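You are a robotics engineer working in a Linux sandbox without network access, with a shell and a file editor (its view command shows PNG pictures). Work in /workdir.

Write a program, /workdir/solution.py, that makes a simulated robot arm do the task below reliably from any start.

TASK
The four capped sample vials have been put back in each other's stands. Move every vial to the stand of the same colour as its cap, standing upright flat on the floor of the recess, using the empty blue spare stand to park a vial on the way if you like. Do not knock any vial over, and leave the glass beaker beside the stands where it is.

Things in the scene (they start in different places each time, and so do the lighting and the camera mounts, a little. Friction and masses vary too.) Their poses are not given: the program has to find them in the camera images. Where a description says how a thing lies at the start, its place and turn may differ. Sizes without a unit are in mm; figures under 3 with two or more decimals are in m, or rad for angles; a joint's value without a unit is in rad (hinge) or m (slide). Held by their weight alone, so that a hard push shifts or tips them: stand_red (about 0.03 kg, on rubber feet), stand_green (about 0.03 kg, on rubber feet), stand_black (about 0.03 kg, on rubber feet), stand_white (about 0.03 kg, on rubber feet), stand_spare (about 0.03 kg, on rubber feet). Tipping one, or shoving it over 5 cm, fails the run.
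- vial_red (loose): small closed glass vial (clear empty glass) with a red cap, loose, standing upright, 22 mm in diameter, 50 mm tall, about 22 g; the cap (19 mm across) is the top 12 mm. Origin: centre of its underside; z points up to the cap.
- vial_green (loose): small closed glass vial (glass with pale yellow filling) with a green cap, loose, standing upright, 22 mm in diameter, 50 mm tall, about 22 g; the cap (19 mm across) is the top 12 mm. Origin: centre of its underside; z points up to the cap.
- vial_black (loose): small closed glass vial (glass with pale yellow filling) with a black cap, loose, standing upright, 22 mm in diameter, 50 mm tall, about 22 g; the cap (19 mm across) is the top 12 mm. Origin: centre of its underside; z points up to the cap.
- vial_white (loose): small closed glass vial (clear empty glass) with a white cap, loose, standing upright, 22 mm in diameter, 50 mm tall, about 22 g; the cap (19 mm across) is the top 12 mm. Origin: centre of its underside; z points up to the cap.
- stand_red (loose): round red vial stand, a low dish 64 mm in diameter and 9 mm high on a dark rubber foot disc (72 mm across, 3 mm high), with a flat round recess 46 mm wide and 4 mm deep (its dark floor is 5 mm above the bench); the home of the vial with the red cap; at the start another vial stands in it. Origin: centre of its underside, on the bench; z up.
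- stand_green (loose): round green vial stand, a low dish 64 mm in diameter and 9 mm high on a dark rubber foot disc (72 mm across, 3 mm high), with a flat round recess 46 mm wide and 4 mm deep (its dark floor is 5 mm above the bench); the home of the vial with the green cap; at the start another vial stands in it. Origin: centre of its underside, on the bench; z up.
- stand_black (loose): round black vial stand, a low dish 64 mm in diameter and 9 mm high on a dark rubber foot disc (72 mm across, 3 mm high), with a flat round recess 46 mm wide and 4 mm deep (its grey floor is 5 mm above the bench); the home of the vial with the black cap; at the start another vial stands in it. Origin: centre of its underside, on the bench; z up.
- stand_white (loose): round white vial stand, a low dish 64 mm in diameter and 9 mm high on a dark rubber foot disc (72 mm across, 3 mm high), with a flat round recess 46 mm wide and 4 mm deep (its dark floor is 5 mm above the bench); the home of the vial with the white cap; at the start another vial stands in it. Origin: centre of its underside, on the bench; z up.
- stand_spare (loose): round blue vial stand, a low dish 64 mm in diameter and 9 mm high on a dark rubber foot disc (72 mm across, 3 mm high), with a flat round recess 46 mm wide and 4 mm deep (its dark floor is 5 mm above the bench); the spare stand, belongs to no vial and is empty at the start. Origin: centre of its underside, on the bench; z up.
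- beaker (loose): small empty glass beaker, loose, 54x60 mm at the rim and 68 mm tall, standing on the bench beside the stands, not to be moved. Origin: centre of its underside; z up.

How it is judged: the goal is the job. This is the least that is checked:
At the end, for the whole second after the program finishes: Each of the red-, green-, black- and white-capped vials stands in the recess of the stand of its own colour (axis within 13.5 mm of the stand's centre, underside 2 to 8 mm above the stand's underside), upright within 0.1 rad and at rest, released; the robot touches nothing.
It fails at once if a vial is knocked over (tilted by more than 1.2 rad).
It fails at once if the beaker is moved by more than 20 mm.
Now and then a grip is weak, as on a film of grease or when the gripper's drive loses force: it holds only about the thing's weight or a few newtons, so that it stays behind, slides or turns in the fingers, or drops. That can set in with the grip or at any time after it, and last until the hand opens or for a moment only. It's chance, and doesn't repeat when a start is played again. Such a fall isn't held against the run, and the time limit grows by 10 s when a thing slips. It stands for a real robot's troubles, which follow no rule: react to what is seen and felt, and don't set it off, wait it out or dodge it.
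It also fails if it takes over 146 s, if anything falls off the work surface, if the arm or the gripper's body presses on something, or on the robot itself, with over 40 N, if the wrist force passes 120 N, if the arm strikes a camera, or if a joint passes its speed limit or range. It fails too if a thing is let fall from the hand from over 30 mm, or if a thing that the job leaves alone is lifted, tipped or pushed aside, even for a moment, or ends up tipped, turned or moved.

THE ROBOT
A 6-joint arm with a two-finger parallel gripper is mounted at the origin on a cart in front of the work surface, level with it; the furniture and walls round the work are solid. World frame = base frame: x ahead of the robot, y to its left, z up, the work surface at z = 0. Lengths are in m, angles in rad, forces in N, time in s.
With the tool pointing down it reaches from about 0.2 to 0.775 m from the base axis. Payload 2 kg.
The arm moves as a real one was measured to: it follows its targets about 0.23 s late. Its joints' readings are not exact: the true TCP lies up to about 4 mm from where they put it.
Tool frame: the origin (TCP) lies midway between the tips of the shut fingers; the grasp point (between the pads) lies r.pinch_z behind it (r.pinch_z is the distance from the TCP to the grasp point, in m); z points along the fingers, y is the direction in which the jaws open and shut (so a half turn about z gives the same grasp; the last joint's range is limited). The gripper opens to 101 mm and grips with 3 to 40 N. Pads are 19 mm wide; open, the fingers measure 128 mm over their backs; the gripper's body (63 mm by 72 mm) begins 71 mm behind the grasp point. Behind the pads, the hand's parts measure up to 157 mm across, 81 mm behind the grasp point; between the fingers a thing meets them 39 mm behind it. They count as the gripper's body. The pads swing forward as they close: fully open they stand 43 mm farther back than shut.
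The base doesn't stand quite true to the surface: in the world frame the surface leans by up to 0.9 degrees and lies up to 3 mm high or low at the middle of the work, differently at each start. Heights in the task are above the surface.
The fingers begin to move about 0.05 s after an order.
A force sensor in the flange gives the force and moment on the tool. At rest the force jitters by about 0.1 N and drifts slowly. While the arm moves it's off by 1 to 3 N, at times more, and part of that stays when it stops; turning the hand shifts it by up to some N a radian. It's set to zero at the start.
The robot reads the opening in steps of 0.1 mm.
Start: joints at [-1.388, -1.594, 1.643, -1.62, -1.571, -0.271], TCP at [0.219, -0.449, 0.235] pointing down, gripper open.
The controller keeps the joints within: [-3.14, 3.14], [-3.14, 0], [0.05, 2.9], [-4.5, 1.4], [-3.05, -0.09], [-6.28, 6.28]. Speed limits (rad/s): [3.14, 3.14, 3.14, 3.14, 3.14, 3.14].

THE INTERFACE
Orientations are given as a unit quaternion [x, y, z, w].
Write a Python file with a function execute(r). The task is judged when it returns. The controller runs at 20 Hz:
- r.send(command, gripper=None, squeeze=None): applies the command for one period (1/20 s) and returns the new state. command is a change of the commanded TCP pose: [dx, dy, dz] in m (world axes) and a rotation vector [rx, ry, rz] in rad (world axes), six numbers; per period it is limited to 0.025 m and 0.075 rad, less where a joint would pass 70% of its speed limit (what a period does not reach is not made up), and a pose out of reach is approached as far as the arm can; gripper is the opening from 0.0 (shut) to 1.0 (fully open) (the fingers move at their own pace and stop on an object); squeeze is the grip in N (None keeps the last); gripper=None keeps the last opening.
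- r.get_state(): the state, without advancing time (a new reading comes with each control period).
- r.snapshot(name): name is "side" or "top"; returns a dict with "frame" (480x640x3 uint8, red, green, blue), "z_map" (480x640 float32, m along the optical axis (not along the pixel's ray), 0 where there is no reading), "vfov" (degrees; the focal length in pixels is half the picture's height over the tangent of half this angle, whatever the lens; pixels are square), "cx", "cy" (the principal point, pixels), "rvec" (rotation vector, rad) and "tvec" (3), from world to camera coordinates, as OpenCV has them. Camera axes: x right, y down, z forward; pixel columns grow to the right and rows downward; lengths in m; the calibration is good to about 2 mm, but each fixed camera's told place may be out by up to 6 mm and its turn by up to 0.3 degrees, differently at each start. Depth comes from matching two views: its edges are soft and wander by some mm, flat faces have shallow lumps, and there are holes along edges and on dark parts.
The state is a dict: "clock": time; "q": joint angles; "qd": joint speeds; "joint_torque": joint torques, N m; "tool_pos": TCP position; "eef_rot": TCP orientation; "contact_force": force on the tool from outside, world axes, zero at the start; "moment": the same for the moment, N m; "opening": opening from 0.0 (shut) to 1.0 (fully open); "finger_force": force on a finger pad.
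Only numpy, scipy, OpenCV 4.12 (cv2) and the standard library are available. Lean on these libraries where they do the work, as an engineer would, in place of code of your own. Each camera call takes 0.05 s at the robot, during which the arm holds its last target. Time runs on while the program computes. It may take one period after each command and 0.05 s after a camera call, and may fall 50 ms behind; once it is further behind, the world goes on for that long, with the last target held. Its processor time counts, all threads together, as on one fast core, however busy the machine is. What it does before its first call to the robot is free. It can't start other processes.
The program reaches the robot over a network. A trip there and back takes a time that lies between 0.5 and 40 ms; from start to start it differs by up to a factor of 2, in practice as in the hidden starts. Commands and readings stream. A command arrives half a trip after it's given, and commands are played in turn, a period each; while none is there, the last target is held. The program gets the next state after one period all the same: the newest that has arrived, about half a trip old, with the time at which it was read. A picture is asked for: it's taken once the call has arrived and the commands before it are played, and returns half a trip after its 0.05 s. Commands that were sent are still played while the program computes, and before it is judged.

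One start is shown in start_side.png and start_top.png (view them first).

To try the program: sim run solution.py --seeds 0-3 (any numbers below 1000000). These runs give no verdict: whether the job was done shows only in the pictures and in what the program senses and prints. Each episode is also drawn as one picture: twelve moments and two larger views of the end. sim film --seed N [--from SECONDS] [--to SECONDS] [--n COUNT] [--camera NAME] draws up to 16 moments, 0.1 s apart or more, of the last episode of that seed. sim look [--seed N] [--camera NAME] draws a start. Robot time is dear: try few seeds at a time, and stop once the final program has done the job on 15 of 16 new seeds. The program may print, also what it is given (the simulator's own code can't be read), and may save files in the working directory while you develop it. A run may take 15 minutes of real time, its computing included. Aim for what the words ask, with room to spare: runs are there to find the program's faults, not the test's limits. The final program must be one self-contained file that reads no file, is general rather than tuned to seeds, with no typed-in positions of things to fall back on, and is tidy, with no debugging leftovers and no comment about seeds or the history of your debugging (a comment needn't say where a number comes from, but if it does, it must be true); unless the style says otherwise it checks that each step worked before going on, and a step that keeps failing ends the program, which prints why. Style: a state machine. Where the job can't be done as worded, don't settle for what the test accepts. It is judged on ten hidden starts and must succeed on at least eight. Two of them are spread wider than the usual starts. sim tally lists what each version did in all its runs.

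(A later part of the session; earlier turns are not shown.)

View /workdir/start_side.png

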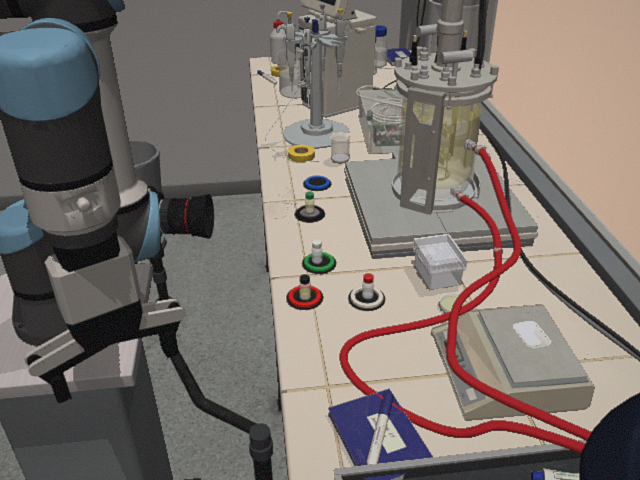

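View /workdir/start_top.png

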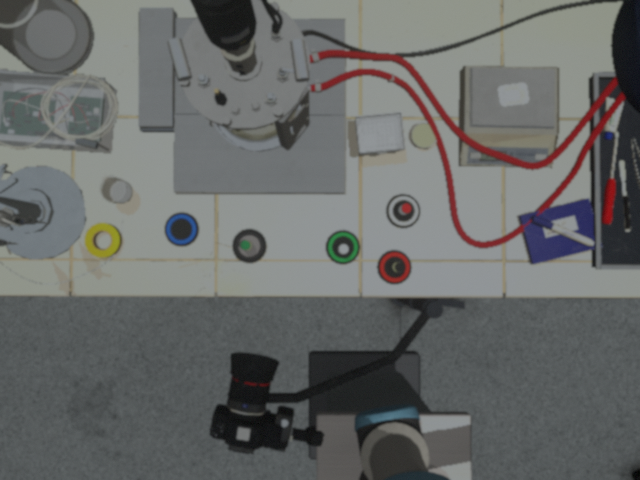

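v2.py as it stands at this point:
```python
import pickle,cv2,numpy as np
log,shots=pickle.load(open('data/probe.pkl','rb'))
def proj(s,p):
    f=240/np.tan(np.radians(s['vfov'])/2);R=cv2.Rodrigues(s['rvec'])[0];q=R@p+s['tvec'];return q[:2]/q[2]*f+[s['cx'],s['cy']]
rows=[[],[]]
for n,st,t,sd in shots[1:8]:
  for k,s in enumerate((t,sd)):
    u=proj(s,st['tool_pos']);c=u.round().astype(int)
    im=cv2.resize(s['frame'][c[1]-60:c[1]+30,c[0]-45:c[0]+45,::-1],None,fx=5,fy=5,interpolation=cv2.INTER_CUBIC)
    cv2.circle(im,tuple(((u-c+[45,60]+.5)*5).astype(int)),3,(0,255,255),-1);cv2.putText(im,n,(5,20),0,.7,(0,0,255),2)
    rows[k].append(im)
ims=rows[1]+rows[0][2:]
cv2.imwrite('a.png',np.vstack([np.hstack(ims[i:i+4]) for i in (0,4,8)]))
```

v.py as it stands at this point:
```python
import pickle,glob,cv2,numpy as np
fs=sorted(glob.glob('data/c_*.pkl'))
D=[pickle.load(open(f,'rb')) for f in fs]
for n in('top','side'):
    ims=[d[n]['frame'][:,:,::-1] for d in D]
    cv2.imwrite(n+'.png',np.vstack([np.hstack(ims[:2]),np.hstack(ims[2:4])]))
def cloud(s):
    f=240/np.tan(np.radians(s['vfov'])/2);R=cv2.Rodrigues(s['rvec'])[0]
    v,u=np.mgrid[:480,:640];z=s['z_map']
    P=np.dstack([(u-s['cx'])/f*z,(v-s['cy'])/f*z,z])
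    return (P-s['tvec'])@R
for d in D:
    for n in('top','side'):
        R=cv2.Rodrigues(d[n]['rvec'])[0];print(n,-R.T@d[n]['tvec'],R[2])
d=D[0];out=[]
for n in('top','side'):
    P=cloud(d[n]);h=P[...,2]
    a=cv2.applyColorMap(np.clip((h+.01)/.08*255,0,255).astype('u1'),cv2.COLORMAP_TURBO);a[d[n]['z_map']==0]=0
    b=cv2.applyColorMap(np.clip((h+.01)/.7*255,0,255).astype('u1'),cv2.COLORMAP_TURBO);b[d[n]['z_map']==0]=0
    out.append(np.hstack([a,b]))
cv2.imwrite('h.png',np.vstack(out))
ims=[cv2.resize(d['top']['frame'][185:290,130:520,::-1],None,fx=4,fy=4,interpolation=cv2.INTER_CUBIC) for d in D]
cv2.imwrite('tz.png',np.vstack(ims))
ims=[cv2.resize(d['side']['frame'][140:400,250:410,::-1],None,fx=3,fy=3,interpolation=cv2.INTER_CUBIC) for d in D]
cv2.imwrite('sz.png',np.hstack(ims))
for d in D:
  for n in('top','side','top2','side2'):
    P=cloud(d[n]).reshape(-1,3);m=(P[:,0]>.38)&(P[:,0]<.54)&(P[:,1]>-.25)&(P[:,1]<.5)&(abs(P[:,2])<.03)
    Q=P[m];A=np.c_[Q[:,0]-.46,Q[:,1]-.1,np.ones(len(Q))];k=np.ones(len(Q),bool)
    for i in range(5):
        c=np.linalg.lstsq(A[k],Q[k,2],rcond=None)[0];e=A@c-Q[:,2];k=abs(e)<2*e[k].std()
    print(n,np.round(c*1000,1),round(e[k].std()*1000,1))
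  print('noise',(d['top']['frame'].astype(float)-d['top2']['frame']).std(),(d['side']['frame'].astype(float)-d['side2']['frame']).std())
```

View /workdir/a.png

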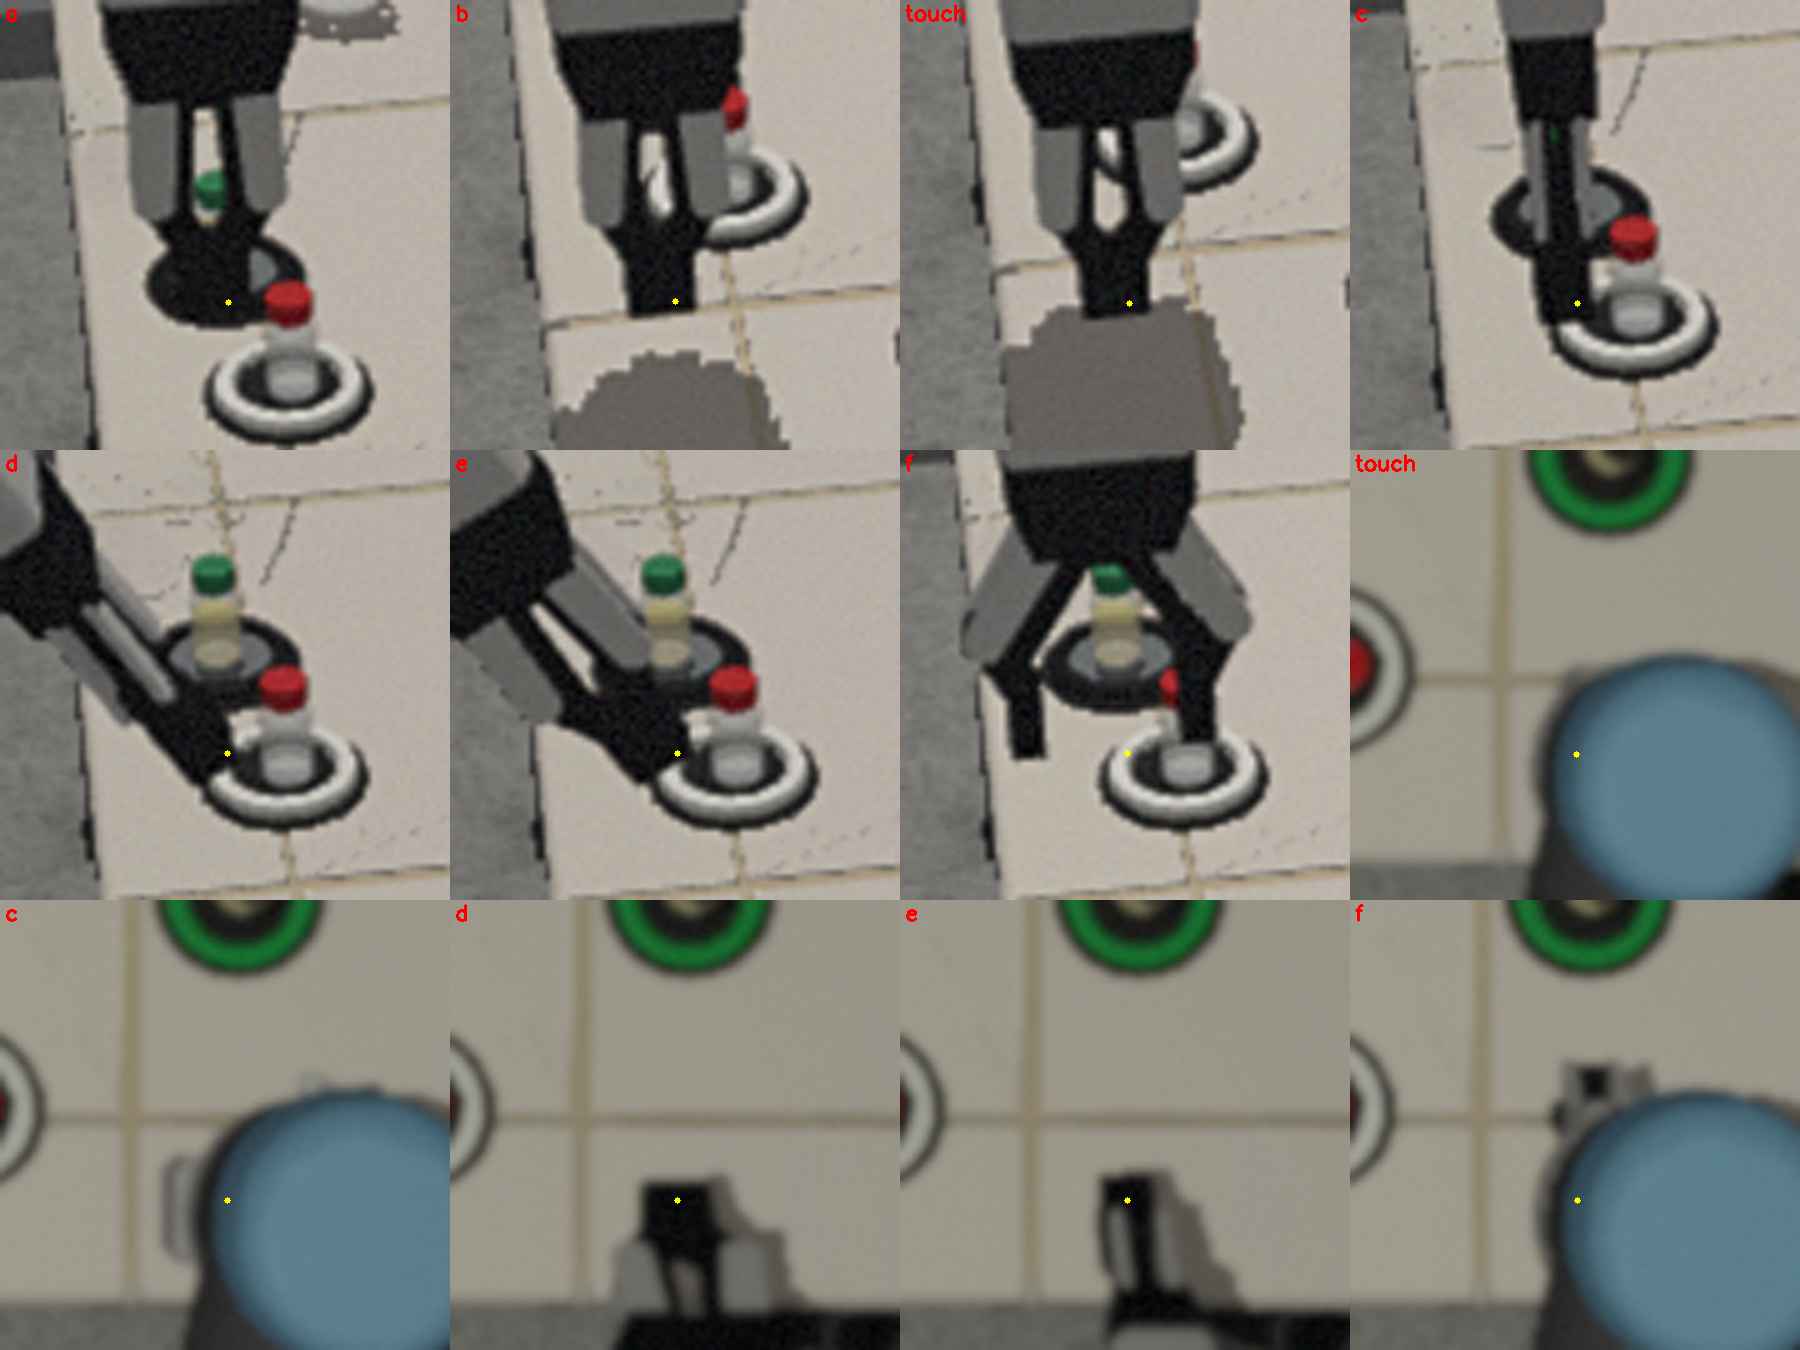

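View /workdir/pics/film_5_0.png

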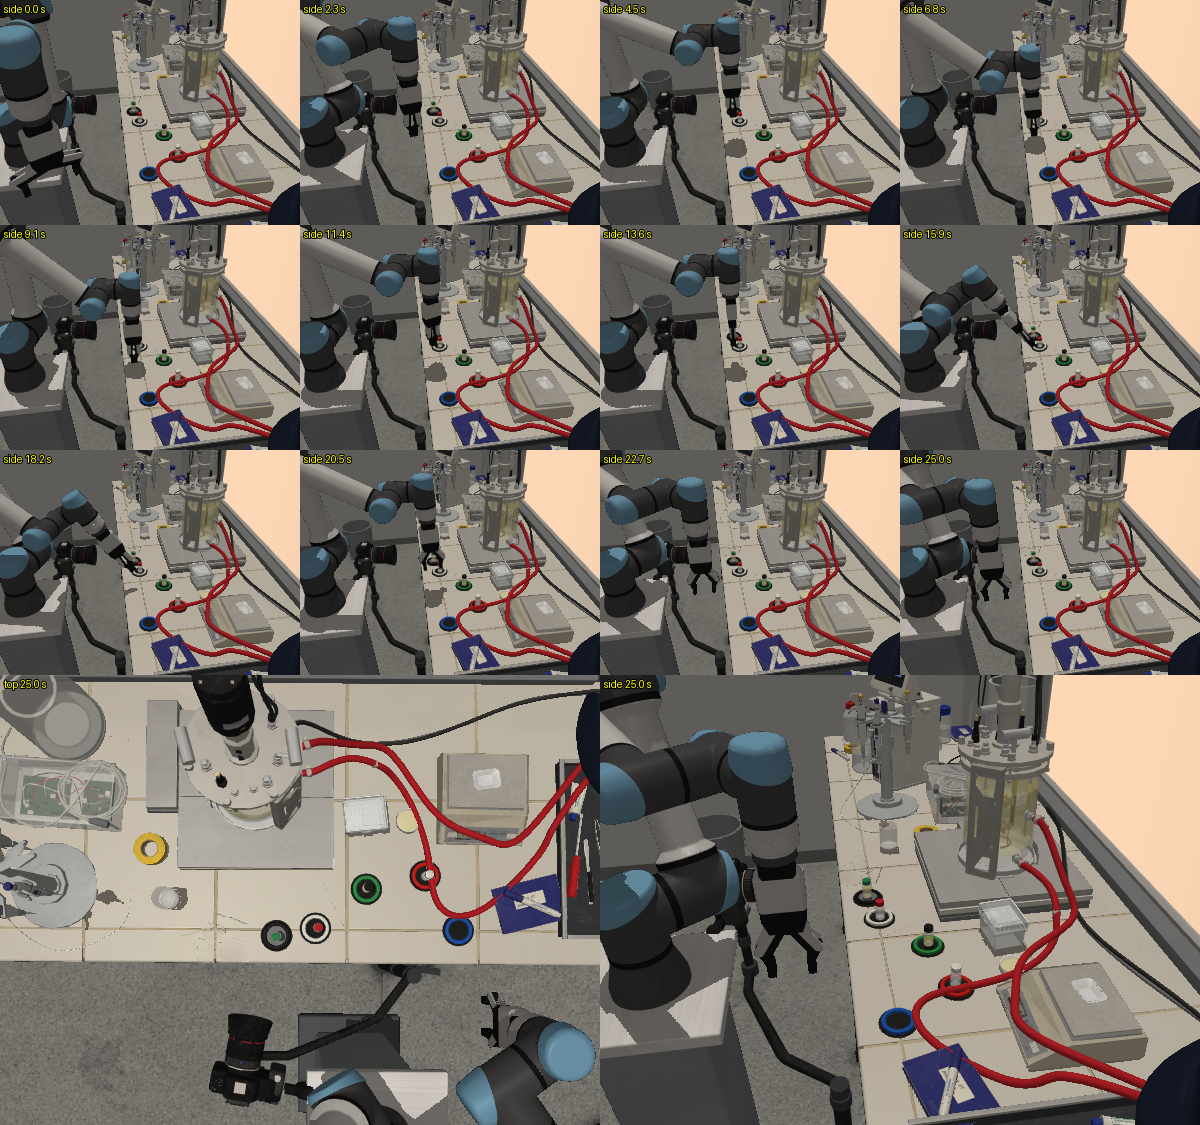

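```bash
cd /workdir; cat > v3.py <<'E'
exec(open('v.py').read().split("d=D[0]")[0].replace("print(n,","(n,"))
np.set_printoptions(linewidth=250)
d=D[0]
print('blue',d['top']['frame'][228,243:287].T)
print('white',d['top']['frame'][212,358:402].T)
print('black',d['top']['frame'][240,428:470].T)
print('side blue row',d['side']['frame'][219,298:338].T)
print('side blue col',d['side']['frame'][205:235,318].T)
print('side red vial col',d['side']['frame'][308:355,325].T)
print('side green vial col',d['side']['frame'][257:300,347].T)
print('side white vial col',d['side']['frame'][174:210,296].T)
print('side black vial col',d['side']['frame'][216:254,290].T)
out=[]
for d in D:
  row=[]
  for n in('top','side'):
    H=np.full((500,300),-1.)
    for m in (n,n+'2'):
        P=cloud(d[m])[d[m]['z_map']>0]
        i=((.75-P[:,1])/.0025).astype(int);j=((P[:,0]-.0)/.0025).astype(int);k=(i>=0)&(i<500)&(j>=0)&(j<300)
        np.maximum.at(H,(i[k],j[k]),P[k,2])
    a=cv2.applyColorMap(np.clip((H+.01)/.16*255,0,255).astype('u1'),cv2.COLORMAP_TURBO);a[H<-.1]=0
    row.append(a)
  out.append(np.vstack(row))
cv2.imwrite('h.png',cv2.resize(np.hstack(out),None,fx=1.5,fy=1.5,interpolation=0))
log,shots=pickle.load(open('data/probe.pkl','rb'))
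print([(round(s['clock'],2),round(s['opening'],3),round(s['finger_force'],1)) for c,s in log[:40]])
print([np.round((c-s['tool_pos'])[1]*1000,1) for c,s in log[:85]])
E
python3 v3.py
```

View /workdir/h.png

```text
blue [[164 164 163 155 134  91  50  32  38  38  34  23  25  23  25  27  23  22  22  23  23  23  22  23  25  28  23  25  23  23  24  21  26  33  38  33  31  58 102 139 158 164 166 165]
 [160 160 158 150 129  89  60  65  77  79  67  44  33  26  26  27  24  24  22  25  25  24  26  25  25  25  24  25  23  24  25  34  53  71  78  71  55  61 100 137 154 161 162 160]
 [150 150 149 141 122  89  86 114 132 133 114  78  43  24  24  26  24  25  22  26  25  23  25  23  28  28  24  25  25  23  31  59  98 125 135 124  95  72  94 126 144 150 151 150]]
white [[165 164 160 144 111  87 116 148 160 152 123  78  41  30  24  27  41  74  95  92  65  39  29  31  30  35  36  31  28  29  45  80 122 150 158 146 115  99 130 153 161 162 162 161]
 [161 159 156 141 108  86 116 148 160 151 121  78  41  32  24  27  41  73  94 100  99 101 105 106 107 107 103  98  85  64  53  81 122 150 158 146 115  98 126 149 157 157 157 157]
 [150 150 146 130  99  79 108 139 151 142 114  71  40  29  25  27  34  58  73  73  65  60  62  63  63  64  64  58  51  41  44  76 114 142 149 137 107  91 117 140 148 148 147 147]]
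black [[161 161 160 152 124  79  37  28  38  47  62  90 110 115 116 114 110 101 102 120 130 126 118 129 143 147 147 146 144 142 139 131 111  76  51  41  37  53  96 133 150 156]
 [156 157 155 147 120  76  36  28  37  46  61  88 108 113 114 113 109 100 101 120 127 118  88  52  30  21  21  20  22  24  30  38  51  49  45  40  36  52  92 128 146 152]
 [147 148 146 138 112  71  35  30  38  47  62  90 110 115 117 115 110 100 101 117 125 115  86  50  28  22  25  25  24  26  32  40  52  51  48  41  36  49  87 121 136 143]]
side blue row [[179 176 174 179 150  76  34  29  32  32  34  34  36  43  37  36  38  36  38  36  40  38  32  39  34  40  35  43  36  38  37  29  34  18  42 120 172 177 176 175]
 [169 168 166 171 142  74  37  60  72  71  54  37  35  41  37  33  36  36  39  37  44  33  35  37  35  40  34  41  36  42  67  71  71  47  44 114 164 167 169 167]
 [161 159 156 162 133  64  57 119 141 139  99  48  28  37  37  32  34  36  35  36  39  36  36  38  33  38  31  37  28  61 129 140 140  95  49 105 152 158 157 156]]
side blue col [[176 173 173 179 181 150  72  31  14  38  40  37  39  34  40  39  32  33  26  36  26  24  22  23  78 169 179 176 178 178]
 [168 166 164 171 171 151  87  60  42  42  39  35  36  38  44  39  31  35  57  75  56  41  26  16  75 162 171 168 170 167]
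 [159 158 156 160 161 152 136 116  81  47  38  30  39  37  39  37  26  39 107 141 108  82  38  16  67 150 160 156 159 158]]
side red vial col [[177 173 173 177 156 156 155 157 154 165 174 110  84  78  75  81  98 104  92 105 124 129 134 161 158 156 156 151 131 130 108  79  94 109 111  79  42  33  39  28   9  34  23  58 170 179 177]
 [168 164 167 172  90  40  37  43  46  52  46  28  23  17  11  46  95 103  90 103 123 125 129 157 156 153 151 151 128 127 107  78  90 106 107  76  38  35  38  25  13  29  16  56 160 168 167]
 [158 153 157 162  87  42  42  44  45  51  48  24  25  24  16  43  95 101  90 103 121 124 128 154 153 148 148 147 127 124 104  76  92 109 111  78  42  37  36  29  12  32  21  50 151 160 159]]
side green vial col [[178 173 179 182  93  42  54  52  52  45  31  29  16  55 154 170 155 146 132 121  96  93 121 126 124 123 124 125  92  48  24  56 182 193 156 121  87  41  23  74 167 180 175]
 [170 165 169 171 118 103 113 109 114 111  74  59  50  66 144 160 147 139 122 115  92  88 119 120 119 118 117 119  88  43  27  57 179 189 154 118  85  42  25  69 160 170 167]
 [159 154 159 160  94  63  74  71  74  70  47  40  35  48 107 124 108  99  85  81  70  71 101 102  99 100  99 101  76  44  28  55 167 178 145 111  80  43  27  67 150 160 155]]
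side white vial col [[158 156 149 154 179 192 196 199 131  94  93 105 140 146 141 142 137 128 109  96 117 124 126 127 109  66  37  34  48  46  33  29  27  63 168 181]
 [152 154 149 151 175 183 187 194 126  91  90 101 136 142 139 140 137 138 119 100 117 120 123 125 106  62  36  47 132 126  92  55  28  57 162 171]
 [150 150 145 147 166 173 177 187 119  86  86  98 131 137 133 135 132 124 108  93 112 119 120 122 106  62  40  32  67  66  50  32  27  60 151 163]]
side black vial col [[159 161 165  98  37  27  34  41  18  14  12  36 115 145 140 129 132 129 124 119 129 139 130 122 124 114  70  39  96 159 153 115  66  32  53 169 180 175]
 [145 147 153  87  33  26  35  40  17  10   3  36 112 142 129  91 102 109 115 115 122 134 125 118 122 109  72  41  31  23  40  31  17  23  52 161 172 168]
 [123 124 130  74  32  28  34  38  24  12  12  32 108 137 125  89  76  70  74  75  85 106 105  99 102  91  64  38  33  24  32  31  15  25  52 152 163 159]]
[(0.18, 1.0, 0.0), (0.23, 0.988, 0.0), (0.28, 0.957, 0.0), (0.33, 0.917, 0.0), (0.38, 0.868, 0.0), (0.43, 0.811, 0.0), (0.48, 0.748, 0.0), (0.53, 0.675, 0.0), (0.58, 0.597, 0.0), (0.63, 0.512, 0.0), (0.68, 0.424, 0.0), (0.73, 0.352, 0.0), (0.78, 0.288, 0.0), (0.83, 0.226, 0.0), (0.88, 0.163, 0.0), (0.93, 0.099, 0.0), (0.98, 0.037, 0.0), (1.03, 0.001, 0.0), (1.08, 0.0, 0.0), (1.13, -0.0, 0.0), (1.18, -0.0, 0.0), (1.23, -0.0, 0.0), (1.28, -0.0, 0.0), (1.33, -0.0, 0.0), (1.38, -0.0, 0.0), (1.43, -0.0, 0.0), (1.48, -0.0, 0.0), (1.53, -0.0, 0.0), (1.58, -0.0, 0.0), (1.63, -0.0, 0.0), (1.68, -0.0, 0.0), (1.73, -0.0, 0.0), (1.78, -0.0, 0.0), (1.83, -0.0, 0.0), (1.88, -0.0, 0.0), (1.93, -0.0, 0.0), (1.98, -0.0, 0.0), (2.03, -0.0, 0.0), (2.08, -0.0, 0.0), (2.13, -0.0, 0.0)]
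[np.float64(0.3), np.float64(1.3), np.float64(2.9), np.float64(4.9), np.float64(7.2), np.float64(9.7), np.float64(12.4), np.float64(15.0), np.float64(17.6), np.float64(20.2), np.float64(22.7), np.float64(25.2), np.float64(27.6), np.float64(29.8), np.float64(32.0), np.float64(34.1), np.float64(36.1), np.float64(38.0), np.float64(39.8), np.float64(41.5), np.float64(43.1), np.float64(44.5), np.float64(45.9), np.float64(47.2), np.float64(48.4), np.float64(49.5), np.float64(50.5), np.float64(51.4), np.float64(52.2), np.float64(52.8), np.float64(53.4), np.float64(53.9), np.float64(54.3), np.float64(54.6), np.float64(54.8), np.float64(54.9), np.float64(54.9), np.float64(54.8), np.float64(54.6), np.float64(54.3), np.float64(53.9), np.float64(53.4), np.float64(52.8), np.float64(52.1), np.float64(51.3), np.float64(50.4), np.float64(49.3), np.float64(48.2), np.float64(47.0), np.float64(45.6), np.float64(44.2), np.float64(42.6), np.float64(41.0), np.float64(39.2), np.float64(37.3), np.float64(35.4), np.float64(33.3), np.float64(31.1), np.float64(28.8), np.float64(26.4), np.float64(23.9), np.float64(21.3), np.float64(18.6), np.float64(15.8), np.float64(12.9), np.float64(9.9), np.float64(7.1), np.float64(5.0), np.float64(3.4), np.float64(2.3), np.float64(1.5), np.float64(1.0), np.float64(0.6), np.float64(0.4), np.float64(0.3), np.float64(0.2), np.float64(0.1), np.float64(0.1), np.float64(0.0), np.float64(0.0), np.float64(0.0), np.float64(0.0), np.float64(0.0), np.float64(0.1), np.float64(0.1)]
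```

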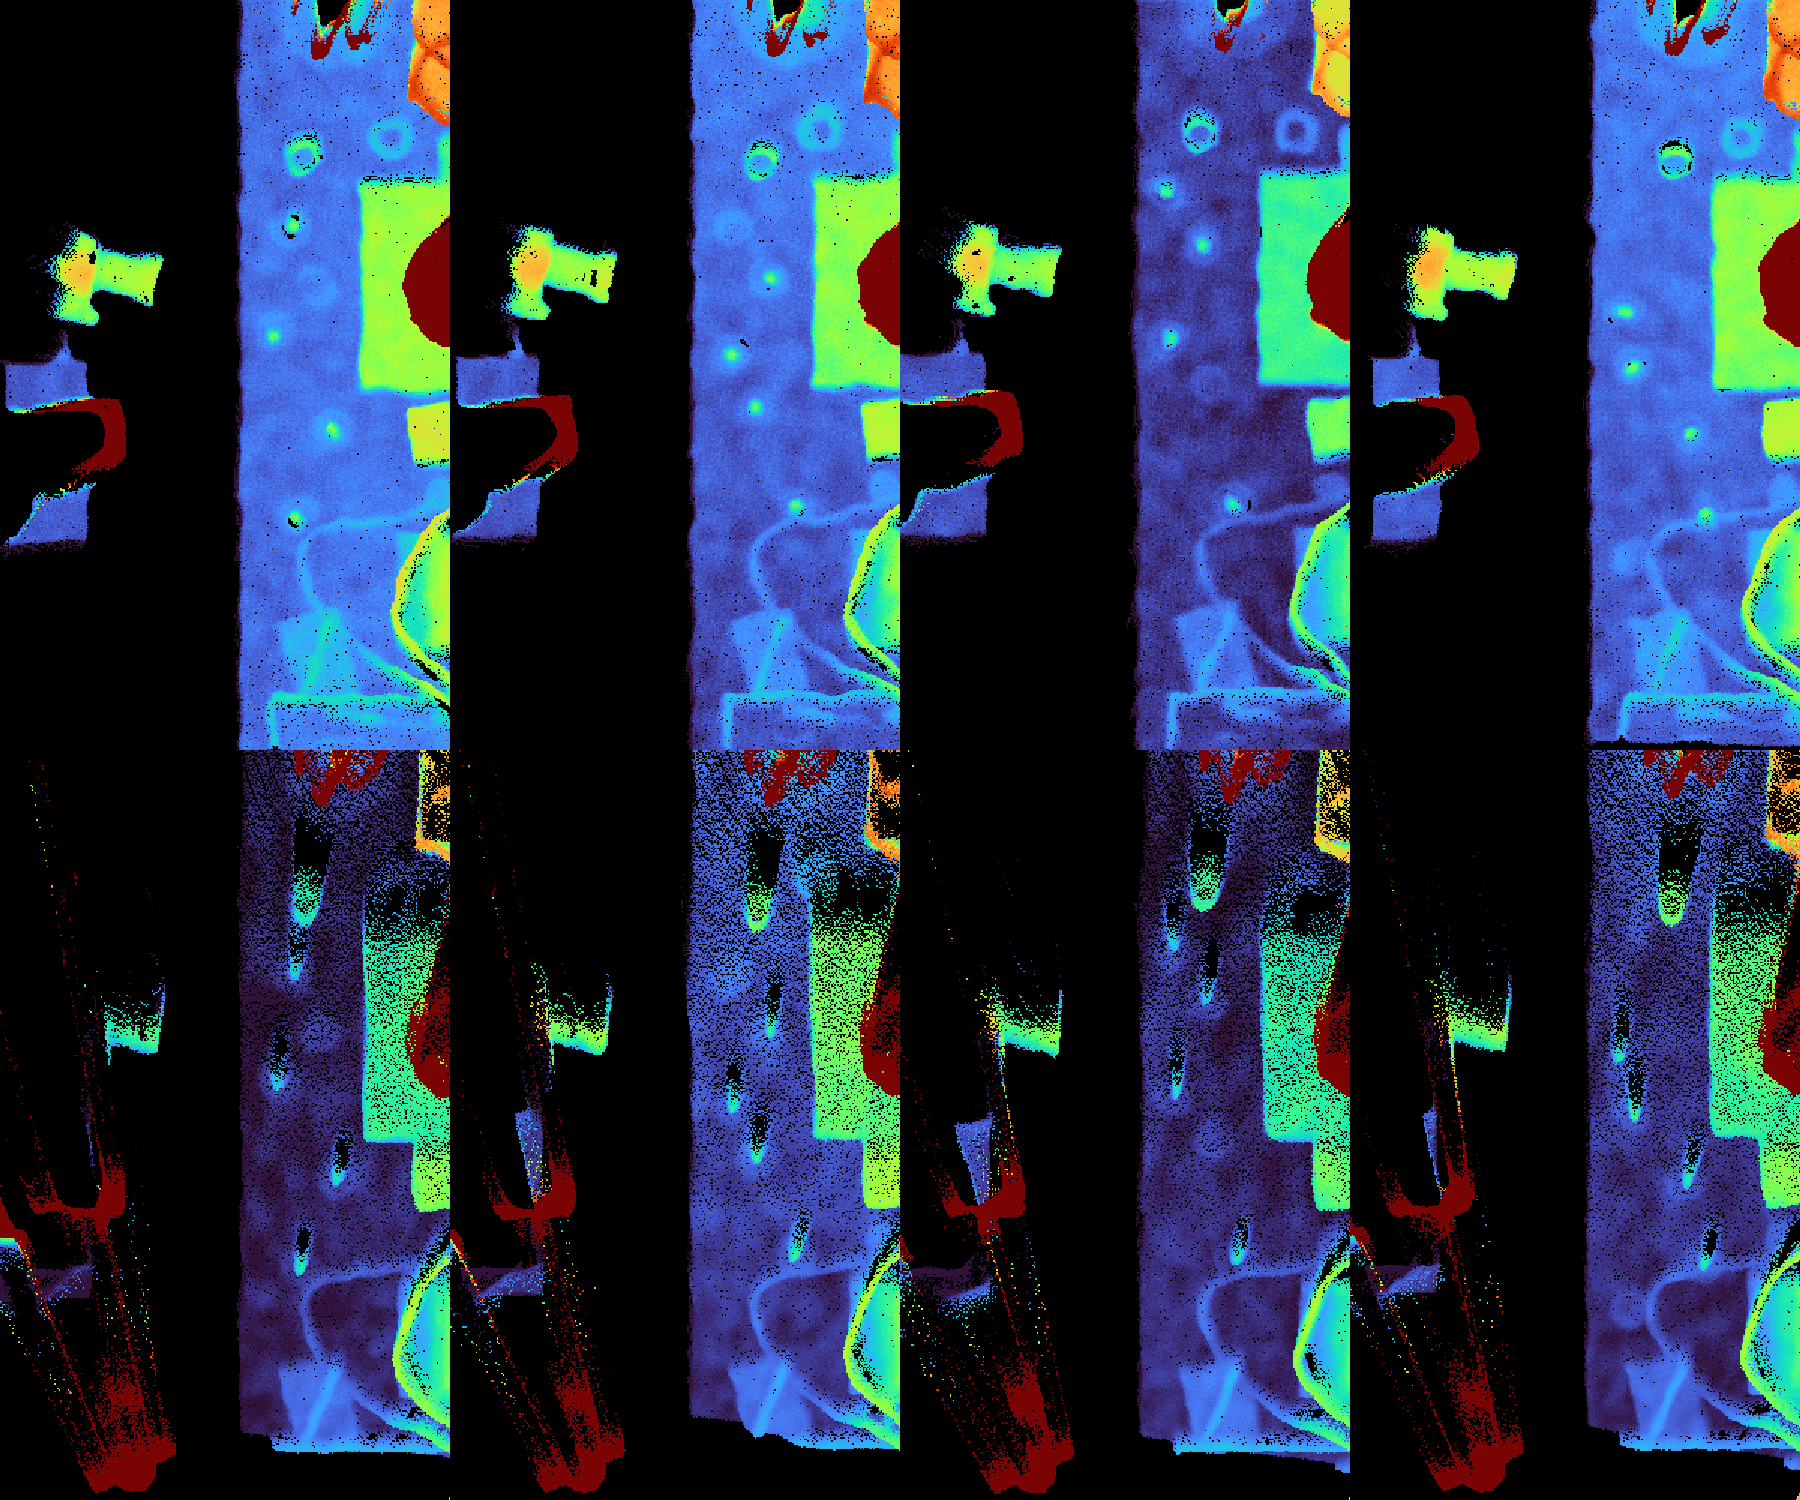

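```bash
cd /workdir; cat > part1.py <<'E'
"""Move four capped vials to the stands of their own colours.

The stands are found by their dark feet and the vials by matching a coloured model to both
cameras.  The cameras are first tied to the arm by showing them the shut fingertips.  A state
machine (class Job) then repeats look, plan, pick, carry and set down until a look shows every
vial at home.  Lengths are in m, angles in rad, forces in N, times in s.
"""
import copy
from dataclasses import dataclass

import cv2
import numpy as np
from scipy import ndimage, optimize, sparse, spatial
from scipy.spatial.transform import Rotation

UP = np.array([0.0, 0.0, 1.0])

# Sizes of things.
VIAL_RADIUS, VIAL_HEIGHT, CAP_RADIUS, BODY_HEIGHT = 0.011, 0.050, 0.0095, 0.038
FOOT_RADIUS, FOOT_HEIGHT, RIM_RADIUS, RIM_HEIGHT = 0.036, 0.003, 0.032, 0.009
RECESS_RADIUS, FLOOR_HEIGHT = 0.023, 0.005
STROKE, PAD_WIDTH, FINGER_THICKNESS = 0.101, 0.019, 0.0135

# Colours (red, green, blue) as shares of the bench's colour in the same picture.
DARK, GREY = (0.16, 0.16, 0.17), (0.68, 0.69, 0.74)
RIM_COLOURS = {"red": (0.90, 0.16, 0.14), "green": (0.18, 0.72, 0.34), "black": (0.17, 0.17, 0.18),
               "white": (0.98, 1.00, 1.00), "spare": (0.20, 0.46, 0.88)}
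CAP_COLOURS = {"red": (0.92, 0.17, 0.19), "green": (0.22, 0.68, 0.43), "black": (0.17, 0.17, 0.18),
               "white": (1.08, 1.10, 1.12)}
CLEAR, YELLOW = (1.0, 1.02, 1.06), (1.0, 1.0, 0.80)
BODY_TINTS = {"red": CLEAR, "green": YELLOW, "black": YELLOW, "white": CLEAR}
GAMMA = 2.2


class Failure(Exception):
    """The job cannot go on; the message says why."""


# ---------------------------------------------------------------- geometry

def unit(vectors):
    return vectors / np.linalg.norm(vectors, axis=-1, keepdims=True)


def grid(centre, reach, step):
    """The points of a square grid round a 2-D centre."""
    ticks = np.arange(-reach, reach + step / 2, step)
    return np.stack(np.meshgrid(ticks, ticks), -1).reshape(-1, 2) + centre


def circle(centre, radius, axis=UP, count=32):
    angles = np.linspace(0, 2 * np.pi, count, endpoint=False)
    first = unit(np.cross(axis, (0, 1, 0) if abs(axis[2]) > 0.5 else UP))
    return centre + radius * (np.outer(np.cos(angles), first)
                              + np.outer(np.sin(angles), np.cross(axis, first)))


def cylinder(base, radius, start, end, axis=UP):
    """Points on the two rims of a cylinder."""
    return np.vstack([circle(base + axis * along, radius, axis) for along in (start, end)])


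class Plane:
    """The bench: z = height + slope . xy."""

    def __init__(self, height=0.0, slope=(0.0, 0.0)):
        self.height, self.slope = height, np.asarray(slope)

    def at(self, xy, above=0.0):
        xy = np.asarray(xy)[..., :2]
        return np.concatenate([xy, (self.height + xy @ self.slope + above)[..., None]], -1)


class Camera:
    def __init__(self, shot):
        self.focal = shot["frame"].shape[0] / 2 / np.tan(np.radians(shot["vfov"]) / 2)
        self.principal = np.array([shot["cx"], shot["cy"]])
        self.rotation = Rotation.from_rotvec(np.ravel(shot["rvec"])).as_matrix()
        self.place = -self.rotation.T @ np.ravel(shot["tvec"])

    def nudged(self, shift, turn):
        other = copy.copy(self)
        other.place = self.place + shift
        other.rotation = Rotation.from_rotvec(turn).as_matrix() @ self.rotation
        return other

    def project(self, points):
        local = (points - self.place) @ self.rotation.T
        return local[..., :2] / local[..., 2:] * self.focal + self.principal

    def rays(self, pixels):
        flat = (pixels - self.principal) / self.focal
        return np.concatenate([flat, np.ones_like(flat[..., :1])], -1) @ self.rotation

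    def on_plane(self, pixel, plane, above=0.0):
        ray = self.rays(pixel)
        drop = plane.at(self.place, above)[2] - self.place[2]
        return (self.place + ray * drop / (ray[2] - ray[:2] @ plane.slope))[:2]

    def cloud(self, depth):
        rows, columns = np.indices(depth.shape)
        return self.place + self.rays(np.dstack([columns, rows])) * depth[..., None]


# ---------------------------------------------------------------- picture tools

def sample(image, pixels, interpolation=cv2.INTER_LINEAR):
    """Image values at an array of sub-pixel places, shaped (n, 2) or (m, n, 2)."""
    places = np.float32(pixels if pixels.ndim == 3 else pixels[None])
    values = cv2.remap(image, places, None, interpolation, borderMode=cv2.BORDER_REPLICATE)
    return values if pixels.ndim == 3 else values[0]


def silhouette(shape, pixels):
    """How much of each pixel the convex hull of the given places covers."""
    fine = 4
    mask = np.zeros((shape[0] * fine, shape[1] * fine), np.float32)
    hull = cv2.convexHull(np.float32((pixels + 0.5) * fine - 0.5))
    cv2.fillConvexPoly(mask, np.int32(np.round(hull)), 1.0)
    return cv2.resize(mask, shape[1::-1], interpolation=cv2.INTER_AREA)


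def outline(pixels, count=64):
    """Evenly spaced points on the convex hull of the given places, and their outward normals."""
    corners = pixels[spatial.ConvexHull(pixels).vertices]
    sides = np.roll(corners, -1, 0) - corners
    ends = np.cumsum(np.linalg.norm(sides, axis=1))
    along = (np.arange(count) + 0.5) / count * ends[-1]
    side = np.searchsorted(ends, along)
    tangents = unit(sides[side])
    points = corners[side] + sides[side] - tangents * (ends[side] - along)[:, None]
    return points, tangents[:, ::-1] * (1, -1)


def edge_contrast(brightness, points, normals):
    """From 0 to 1: how clearly the picture goes from dark to light across each point."""
    outside = sample(brightness, points + 2.0 * normals)
    inside = sample(brightness, points - 1.0 * normals)
    return np.clip(4 * (outside - inside) / (outside + inside + 1e-3), 0, 1)


def fit_outline(image, points, normals, reach):
    """The pixel shift that lays an outline on the edge of a dark shape, or None if none fits."""
    brightness = image.max(2)
    shifts = grid((0, 0), reach, 1.0)
    outside = sample(brightness, points + shifts[:, None] + 2.0 * normals)
    inside = sample(brightness, points + shifts[:, None] - 1.0 * normals)
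    shift = shifts[np.argmax(np.clip((outside - inside) / (outside + inside + 1e-3), 0, 0.6).mean(1))]
    steps = np.arange(-2.0, 2.6, 0.25)
    for _ in range(2):
        light = sample(brightness, (points + shift)[:, None] + normals[:, None] * steps[:, None]) ** GAMMA
        low, high = light.min(1), light[:, -1]
        middle = (low + high) / 2
        clear = low < 0.55 * high
        if clear.mean() < 0.5:
            return None
        light, middle, rows = light[clear], middle[clear], np.arange(clear.sum())
        last = len(steps) - 1 - np.argmax(light[:, ::-1] < middle[:, None], 1)
        before, after = light[rows, last], light[rows, last + 1]
        offsets = steps[last] + 0.25 * (middle - before) / (after - before)
        # The third unknown lets blur grow or shrink the shape.
        fit = optimize.least_squares(
            lambda x: np.r_[normals[clear] @ x[:2] + x[2] - offsets, x[2]],
            np.zeros(3), loss="cauchy", f_scale=0.3)
        shift = shift + fit.x[:2]
    return shift if np.sum(np.abs(fit.fun) < 0.6) > 0.55 * len(points) else None


# ---------------------------------------------------------------- finding the bench and stands

def fit_bench(cloud):
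    """The plane of the bench in a depth cloud, and the mask of the pixels that lie on it."""
    points = cloud[::4, ::4].reshape(-1, 3)
    points = points[np.abs(points[:, 2]) < 0.03]
    if len(points) < 500:
        raise Failure("the bench is not in view")
    terms = np.c_[np.ones(len(points)), points[:, :2]]
    fit = np.array([np.median(points[:, 2]), 0, 0])
    for band in (0.015, 0.010, 0.006, 0.005):
        near = np.abs(terms @ fit - points[:, 2]) < band
        fit = np.linalg.lstsq(terms[near], points[near, 2], rcond=None)[0]
    plane = Plane(fit[0], fit[1:])
    return plane, np.abs(cloud[..., 2] - plane.at(cloud)[..., 2]) < 0.006


def find_stands(camera, image, on_bench):
    """Rough places of the five stands, from dark round edges and the colours inside them."""
    brightness = image.max(2)
    rows, columns = np.nonzero(ndimage.uniform_filter(np.float32(on_bench), 45) > 0.3)
    radius = FOOT_RADIUS * camera.focal / camera.place[2]
    normals = circle(np.zeros(3), 1.0, count=24)[:, :2]
    roundness = np.zeros(brightness.shape, np.float32)
    pixels = np.float32(np.dstack(np.indices(brightness.shape)[::-1]))
    for normal in np.float32(normals):
        roundness += edge_contrast(brightness, pixels + np.float32(radius) * normal, normal) / len(normals)
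    peaks = (roundness == cv2.dilate(roundness, np.ones((25, 25)))) & (roundness > 0.45)
    found = np.c_[columns, rows][peaks[rows, columns]]
    found = [p for i, p in enumerate(found) if all(np.linalg.norm(p - found[:i], axis=1) > radius)]
    if len(found) < len(RIM_COLOURS):
        raise Failure(f"only {len(found)} stands are in view")
    places = [camera.on_plane(pixel, Plane(), FOOT_HEIGHT) for pixel in found]
    costs = []
    for pixel, xy in zip(found, places):
        rim = circle(np.r_[xy, RIM_HEIGHT], (RIM_RADIUS + RECESS_RADIUS) / 2)
        seen = sample(image, camera.project(rim))
        costs.append([np.median(np.linalg.norm(seen - colour, axis=1)) + 1 - roundness[pixel[1], pixel[0]]
                      for colour in RIM_COLOURS.values()])
    names = list(RIM_COLOURS)
    return {names[j]: places[i] for i, j in zip(*optimize.linear_sum_assignment(costs))}


def stand_pixel(camera, image, centre, reach):
    """Where the centre of a stand's underside is seen, or None if too much of it is hidden."""
    points, normals = outline(camera.project(cylinder(centre, FOOT_RADIUS, 0, FOOT_HEIGHT)))
    if unit(camera.place - centre)[2] < 0.85:  # From aslant the rim hides the far edge of the foot.
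        near = normals[:, 1] > -0.3
        points, normals = points[near], normals[near]
    shift = fit_outline(image, points, normals, reach)
    return None if shift is None else camera.project(centre) + shift


def fingertip_pixel(camera, image, tcp, rotation):
    """Where the TCP is seen when the fingers are shut, or None."""
    box = np.array([(x * PAD_WIDTH / 2, y * FINGER_THICKNESS, z)
                    for x in (-1, 1) for y in (-1, 1) for z in (0, -0.014)])
    points, normals = outline(camera.project(tcp + rotation.apply(box)))
    back = unit(camera.project(tcp + rotation.apply((0, 0, -0.02))) - camera.project(tcp))
    free = normals @ back < 0.4
    shift = fit_outline(image, points[free], normals[free], 10)
    return None if shift is None else camera.project(tcp) + shift


def adjust(cameras, stands, stand_sights, tip_sights):
    """Fit camera poses, bench plane and stand places, in the arm's frame, to what was seen.

    A stand sight is (camera name, stand name, pixel); a tip sight is (camera name, TCP, pixel).
    Returns the three and the largest misfit of a tip sight in pixels.
    """
    middle = np.mean(list(stands.values()), 0)
    spread = np.r_[np.tile([0.004] * 3 + [0.003] * 3, 2), 0.003, 0.007, 0.009, [0.05] * 2 * len(stands)]

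    def unpack(scaled):
        x = scaled * spread
        moved = {name: camera.nudged(*change)
                 for (name, camera), change in zip(cameras.items(), x[:12].reshape(2, 2, 3))}
        places = {name: xy + change for (name, xy), change in zip(stands.items(), x[15:].reshape(-1, 2))}
        return moved, Plane(x[12] - middle @ x[13:15], x[13:15]), places

    def misfit(scaled):
        moved, plane, places = unpack(scaled)
        errors = [moved[name].project(tcp) - pixel for name, tcp, pixel in tip_sights]
        errors += [moved[name].project(plane.at(places[stand])) - pixel for name, stand, pixel in stand_sights]
        return np.r_[np.ravel(errors) / 0.3, scaled]

    fit = optimize.least_squares(misfit, np.zeros(len(spread)), loss="soft_l1", f_scale=2.0, ftol=1e-4)
    return *unpack(fit.x), 0.3 * np.abs(fit.fun[:2 * len(tip_sights)]).max()


# ---------------------------------------------------------------- finding vials

@dataclass
class Vial:
    base: np.ndarray  # centre of the underside
    axis: np.ndarray  # towards the cap
    score: float      # how well it matched the pictures


def draw_stands(camera, shape, plane, stands):
    """A picture of the bare bench with the empty stands on it."""
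    picture = np.ones(shape, np.float32)
    for name, xy in stands.items():
        centre = plane.at(xy)
        left, top = np.maximum(np.int32(camera.project(centre)) - 32, 0)
        patch = picture[top:top + 64, left:left + 64]
        for points, colour in ((cylinder(centre, FOOT_RADIUS, 0, FOOT_HEIGHT), DARK),
                               (cylinder(centre, RIM_RADIUS - 0.001, FLOOR_HEIGHT, RIM_HEIGHT), RIM_COLOURS[name]),
                               (circle(centre + UP * 0.007, RECESS_RADIUS - 0.001), GREY if name == "black" else DARK)):
            cover = silhouette(patch.shape, camera.project(points) - (left, top))[..., None]
            patch += cover * (np.float32(colour) - patch)
    return cv2.GaussianBlur(picture, None, 0.8)


def likeness(image, colour, dimmest, brightest):
    """Log-likelihood that each pixel shows a colour under light between the given strengths."""
    colour = np.float32(colour)
    light = np.clip((image * colour).sum(-1) / (colour * colour).sum(-1), dimmest, brightest)
    error = ((image - light[..., None] * colour) ** 2).sum(-1)
    return np.log(np.exp(-error / (2 * 0.09 ** 2)) + 0.03)


class VialMatcher:
    """Scores poses of one vial near a point: how much better than the empty scene they explain a view."""

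    HALF = 56

    def __init__(self, camera, image, empty, colour, near):
        self.camera = camera
        centre = camera.project(near)
        self.corner = np.round(centre) - self.HALF
        image, empty = (cv2.getRectSubPix(picture, (2 * self.HALF + 1,) * 2, tuple(np.round(centre)))
                        for picture in (image, empty))
        plain = np.maximum(likeness(image, empty, 0.9, 1.1), likeness(image, empty, 0.5, 1.1) - 1.0)
        self.cap_gain = likeness(image, CAP_COLOURS[colour], 0.5, 1.2) - plain
        self.body_gain = likeness(image - 0.35 * empty, BODY_TINTS[colour], 0.3, 0.7) - plain

    def scores(self, bases, axis):
        base, half = bases[len(bases) // 2], 36
        origin = self.camera.project(base) - half
        cap, body = (silhouette((2 * half + 1,) * 2, self.camera.project(points) - origin) for points in (
            cylinder(base, CAP_RADIUS, BODY_HEIGHT, VIAL_HEIGHT, axis),
            cylinder(base, VIAL_RADIUS, 0, BODY_HEIGHT, axis)))
        if axis @ (self.camera.place - base) > 0:
            body *= 1 - cap
        else:
            cap *= 1 - body
        response = cv2.filter2D(self.cap_gain, -1, cap) + 0.4 * cv2.filter2D(self.body_gain, -1, body)
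        return sample(response, self.camera.project(bases) - self.corner, cv2.INTER_CUBIC) / cap.sum()
E
cat > t1.py <<'E'
exec(open('part1.py').read())
import pickle,glob,time
def prep(d):
    cams={n:Camera(d[n]) for n in('top','side')};im={};ob={}
    for n in cams:
        z=d[n]['z_map'].copy();z[z==0]=np.nan
        pl,ob[n]=fit_bench(cams[n].cloud(z));f=np.float32(d[n]['frame']);im[n]=f/np.median(f[ob[n]],0)
    return cams,im,ob
out=[]
for f in sorted(glob.glob('data/c_*.pkl')):
    d=pickle.load(open(f,'rb'));t=time.time();cams,im,ob=prep(d)
    st=find_stands(cams['top'],im['top'],ob['top']);print(time.time()-t,{k:v.round(3) for k,v in st.items()})
    S=[(n,k,stand_pixel(cams[n],im[n],Plane().at(v),3 if n=='top' else 12)) for n in cams for k,v in st.items()]
    print([(n,k,None if p is None else (p-cams[n].project(Plane().at(st[k]))).round(1)) for n,k,p in S])
    S=[s for s in S if s[2] is not None]
    p=np.array([.5,.1,.09]);T=[('top',p,cams['top'].project(p))]
    t=time.time();cams,pl,st,mis=adjust(cams,st,S,T);print(time.time()-t,pl.height,pl.slope,[(cams[n].project(pl.at(st[k]))-p).round(2) for n,k,p in S])
    t=time.time();E={n:draw_stands(cams[n],im[n].shape,pl,st) for n in cams}
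    for k,xy in st.items():
        row=[]
        for c in CAP_COLOURS:
            B=pl.at(grid(xy,.013,.0005),FLOOR_HEIGHT);sc=[VialMatcher(cams[n],im[n],E[n],c,pl.at(xy,.02)).scores(B,UP) for n in cams]
            i=np.argmax(sum(sc));row.append('%s %.1f+%.1f'%(c,sc[0][i],sc[1][i])+(' %s %s %s'%tuple(((B[np.argmax(s),:2]-xy)*1000).round(1) for s in (sum(sc),*sc)) if sum(sc)[i]>3.5 else ''))
        print('  ',k,row)
    print(time.time()-t)
log,shots=pickle.load(open('data/probe.pkl','rb'))
for nm,s,a,b in shots[1:7]:
    cams,im,ob=prep({'top':a,'side':b})
    print(nm,[(lambda p:None if p is None else (p-cams[n].project(s['tool_pos'])).round(2))(fingertip_pixel(cams[n],im[n],s['tool_pos'],Rotation.from_quat(s['eef_rot']))) for n in cams])
E
python3 t1.py
```

```text
0.2744574546813965 {'white': array([0.56 , 0.034]), 'spare': array([0.529, 0.275]), 'black': array([ 0.499, -0.111]), 'green': array([0.484, 0.372]), 'red': array([0.457, 0.197])}
[('top', 'white', array([-0.2,  0.3])), ('top', 'spare', array([0.3, 0.1])), ('top', 'black', array([0.3, 0.3])), ('top', 'green', array([-0.4, -0.3])), ('top', 'red', array([ 0. , -0.4])), ('side', 'white', array([0.7, 1. ])), ('side', 'spare', array([1.4, 1.8])), ('side', 'black', array([0.9, 1.5])), ('side', 'green', array([1.8, 1.8])), ('side', 'red', array([1.9, 1.9]))]
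0.046087026596069336 -0.0017653125689098149 [ 0.0040807  -0.00409569] [array([-0.13,  0.11]), array([-0.03, -0.02]), array([0.05, 0.02]), array([ 0.04, -0.08]), array([ 0.06, -0.03]), array([0.11, 0.18]), array([-0.02,  0.07]), array([ 0.01, -0.07]), array([-0.09, -0.08]), array([-0.03, -0.11])]
   white ['red 0.5+0.6', 'green 3.7+3.1 [-0.5 -3. ] [-0.5 -4. ] [-0.5 -1. ]', 'black 0.6+1.4', 'white 1.0+1.5']
   spare ['red -4.0+-3.9', 'green -2.6+-4.4', 'black -0.7+-4.6', 'white -3.6+-0.9']
   black ['red 1.5+2.4 [-2.5 -3. ] [-2. -3.] [-2.5 -3. ]', 'green -0.3+-0.1', 'black -0.3+-0.0', 'white 0.3+0.8']
   green ['red 0.8+-1.0', 'green 0.5+-1.7', 'black 0.5+-1.7', 'white 4.3+2.5 [2. 2.] [2. 2.] [2.5 4. ]']
   red ['red -2.4+0.9', 'green -0.8+2.0', 'black 0.4+3.3 [ 0.5 -3.5] [ 0. -3.] [ 0.5 -3.5]', 'white -2.5+1.8']
0.2566194534301758
0.2545740604400635 {'white': array([ 0.579, -0.095]), 'red': array([0.53 , 0.288]), 'green': array([0.513, 0.069]), 'black': array([0.471, 0.159]), 'spare': array([0.471, 0.371])}
[('top', 'white', array([ 0.3, -0.3])), ('top', 'red', array([-0.3, -0.3])), ('top', 'green', array([-0.4, -0.4])), ('top', 'black', array([0.2, 0.2])), ('top', 'spare', array([-0. , -0.1])), ('side', 'white', array([-1.1,  0.4])), ('side', 'red', array([-1.2, -1.6])), ('side', 'green', array([-1. , -0.8])), ('side', 'black', array([-1.5, -0.9])), ('side', 'spare', array([-1.3, -1.6]))]
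0.023857831954956055 -0.0008909554686069632 [-0.00071473  0.00872466] [array([0.02, 0.04]), array([-0.03,  0.08]), array([ 0.04, -0.03]), array([-0.02, -0.07]), array([-0.,  0.]), array([ 0.03, -0.03]), array([0.09, 0.05]), array([-0.03, -0.05]), array([-0.07,  0.04]), array([0., 0.])]
   white ['red 1.8+-0.3', 'green 3.5+3.1 [-1.  1.] [-1.  0.] [-1.  3.]', 'black 0.8+1.3', 'white 1.2+1.3']
   red ['red 0.7+-1.3', 'green 0.5+-2.1', 'black 0.5+-2.1', 'white 4.2+2.2 [ 4.  -0.5] [ 4.5 -1. ] [4.  3.5]']
   green ['red -1.7+0.5', 'green -0.6+1.6', 'black 0.5+3.0 [-1.5  1. ] [-2.  1.] [-1.5  1.5]', 'white -1.0+1.5']
   black ['red 1.9+2.0 [ 0.  -3.5] [ 0.  -4.5] [ 0. -1.]', 'green -0.0+-0.3', 'black -0.0+-0.3', 'white 0.0+0.9']
   spare ['red -3.3+-4.5', 'green -3.0+-4.8', 'black -0.6+-5.2', 'white -3.0+-1.1']
0.26045680046081543
0.2060234546661377 {'black': array([ 0.555, -0.088]), 'spare': array([0.518, 0.111]), 'white': array([0.506, 0.341]), 'green': array([0.447, 0.186]), 'red': array([0.444, 0.429])}
[('top', 'black', array([0.1, 0.4])), ('top', 'spare', array([0.2, 0.2])), ('top', 'white', array([-0.5,  0. ])), ('top', 'green', array([ 0.4, -0.4])), ('top', 'red', array([-0.2, -0.3])), ('side', 'black', array([4.3, 4.8])), ('side', 'spare', array([3.8, 3.9])), ('side', 'white', array([3.6, 2.9])), ('side', 'green', array([4.1, 3. ])), ('side', 'red', array([3.7, 2.3]))]
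0.03269839286804199 0.00036878138590272654 [-0.00582807  0.00423165] [array([ 0.05, -0.12]), array([0.08, 0.03]), array([ 0.12, -0.02]), array([-0.17,  0.04]), array([-0.04,  0.02]), array([-0.11, -0.04]), array([ 0.02, -0.13]), array([-0.03, -0.26]), array([0.06, 0.33]), array([0.03, 0.09])]
   black ['red 1.5+3.0 [0. 3.] [0.  2.5] [0. 3.]', 'green -0.4+0.3', 'black -0.4+0.3', 'white -0.2+2.6']
   spare ['red -3.6+-4.6', 'green -2.4+-4.8', 'black -0.4+-4.8', 'white -3.6+-1.1']
   white ['red 0.5+0.4', 'green 3.7+2.9 [ 0.5 -0.5] [ 1.  -0.5] [0. 0.]', 'black 0.6+0.9', 'white 1.1+1.3']
   green ['red -2.4+0.6', 'green -0.9+1.7', 'black 0.5+2.9', 'white -2.4+1.3']
   red ['red 0.8+-1.3', 'green 0.6+-2.4', 'black 0.6+-2.4', 'white 4.3+2.2 [1.  2.5] [1. 2.] [1. 4.]']
0.2619040012359619
0.2733190059661865 {'red': array([ 0.597, -0.11 ]), 'green': array([0.565, 0.027]), 'white': array([0.476, 0.143]), 'spare': array([ 0.471, -0.183]), 'black': array([0.457, 0.231])}
[('top', 'red', array([-0.3,  0.3])), ('top', 'green', array([0.5, 0. ])), ('top', 'white', array([0.1, 0.4])), ('top', 'spare', array([ 0.3, -0.1])), ('top', 'black', array([-0.1, -0.4])), ('side', 'red', array([-3.7,  0.2])), ('side', 'green', array([-3. ,  0.2])), ('side', 'white', array([-3.1, -0.5])), ('side', 'spare', array([-2.6,  0.9])), ('side', 'black', array([-2.4, -0.8]))]
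0.028456687927246094 0.0003728782339621112 [-0.00097082  0.00776526] [array([0.01, 0.15]), array([-0.01,  0.05]), array([-0.05, -0.04]), array([ 0.03, -0.14]), array([0.01, 0.01]), array([ 0.12, -0.05]), array([0.05, 0.01]), array([-0.03,  0.1 ]), array([-0.11, -0.02]), array([ 0.01, -0.02])]
   red ['red 0.4+-0.7', 'green 0.5+-2.1', 'black 0.5+-2.1', 'white 4.3+2.1 [-1.5  1.5] [-2.   2.5] [ -5. -13.]']
   green ['red -1.7+0.8', 'green -0.5+2.0', 'black 0.7+3.3 [1.5 0.5] [1.  0.5] [1.5 1. ]', 'white -0.3+1.3']
   white ['red 2.6+3.2 [ 1.5 -5. ] [ 2.  -7.5] [ 1.5 -2.5]', 'green 0.2+0.3', 'black 0.2+0.5', 'white 0.3+1.4']
   spare ['red -3.2+-4.8', 'green -3.0+-4.0', 'black -0.9+-4.5', 'white -2.2+-3.0']
   black ['red -0.4+-0.4', 'green 2.0+2.3 [-1. -1.] [-1.5 -1.5] [-1.   0.5]', 'black -0.4+0.6', 'white 0.4+0.7']
0.253817081451416
a [None, None]
b [None, array([-2.85,  0.23])]
touch [None, array([-2.99, -0.21])]
c [None, array([-2.75, -0.75])]
d [array([-0.44,  0.31]), array([-3.06,  0.14])]
e [array([-0.57,  0.82]), array([-2.83,  0.84])]
```

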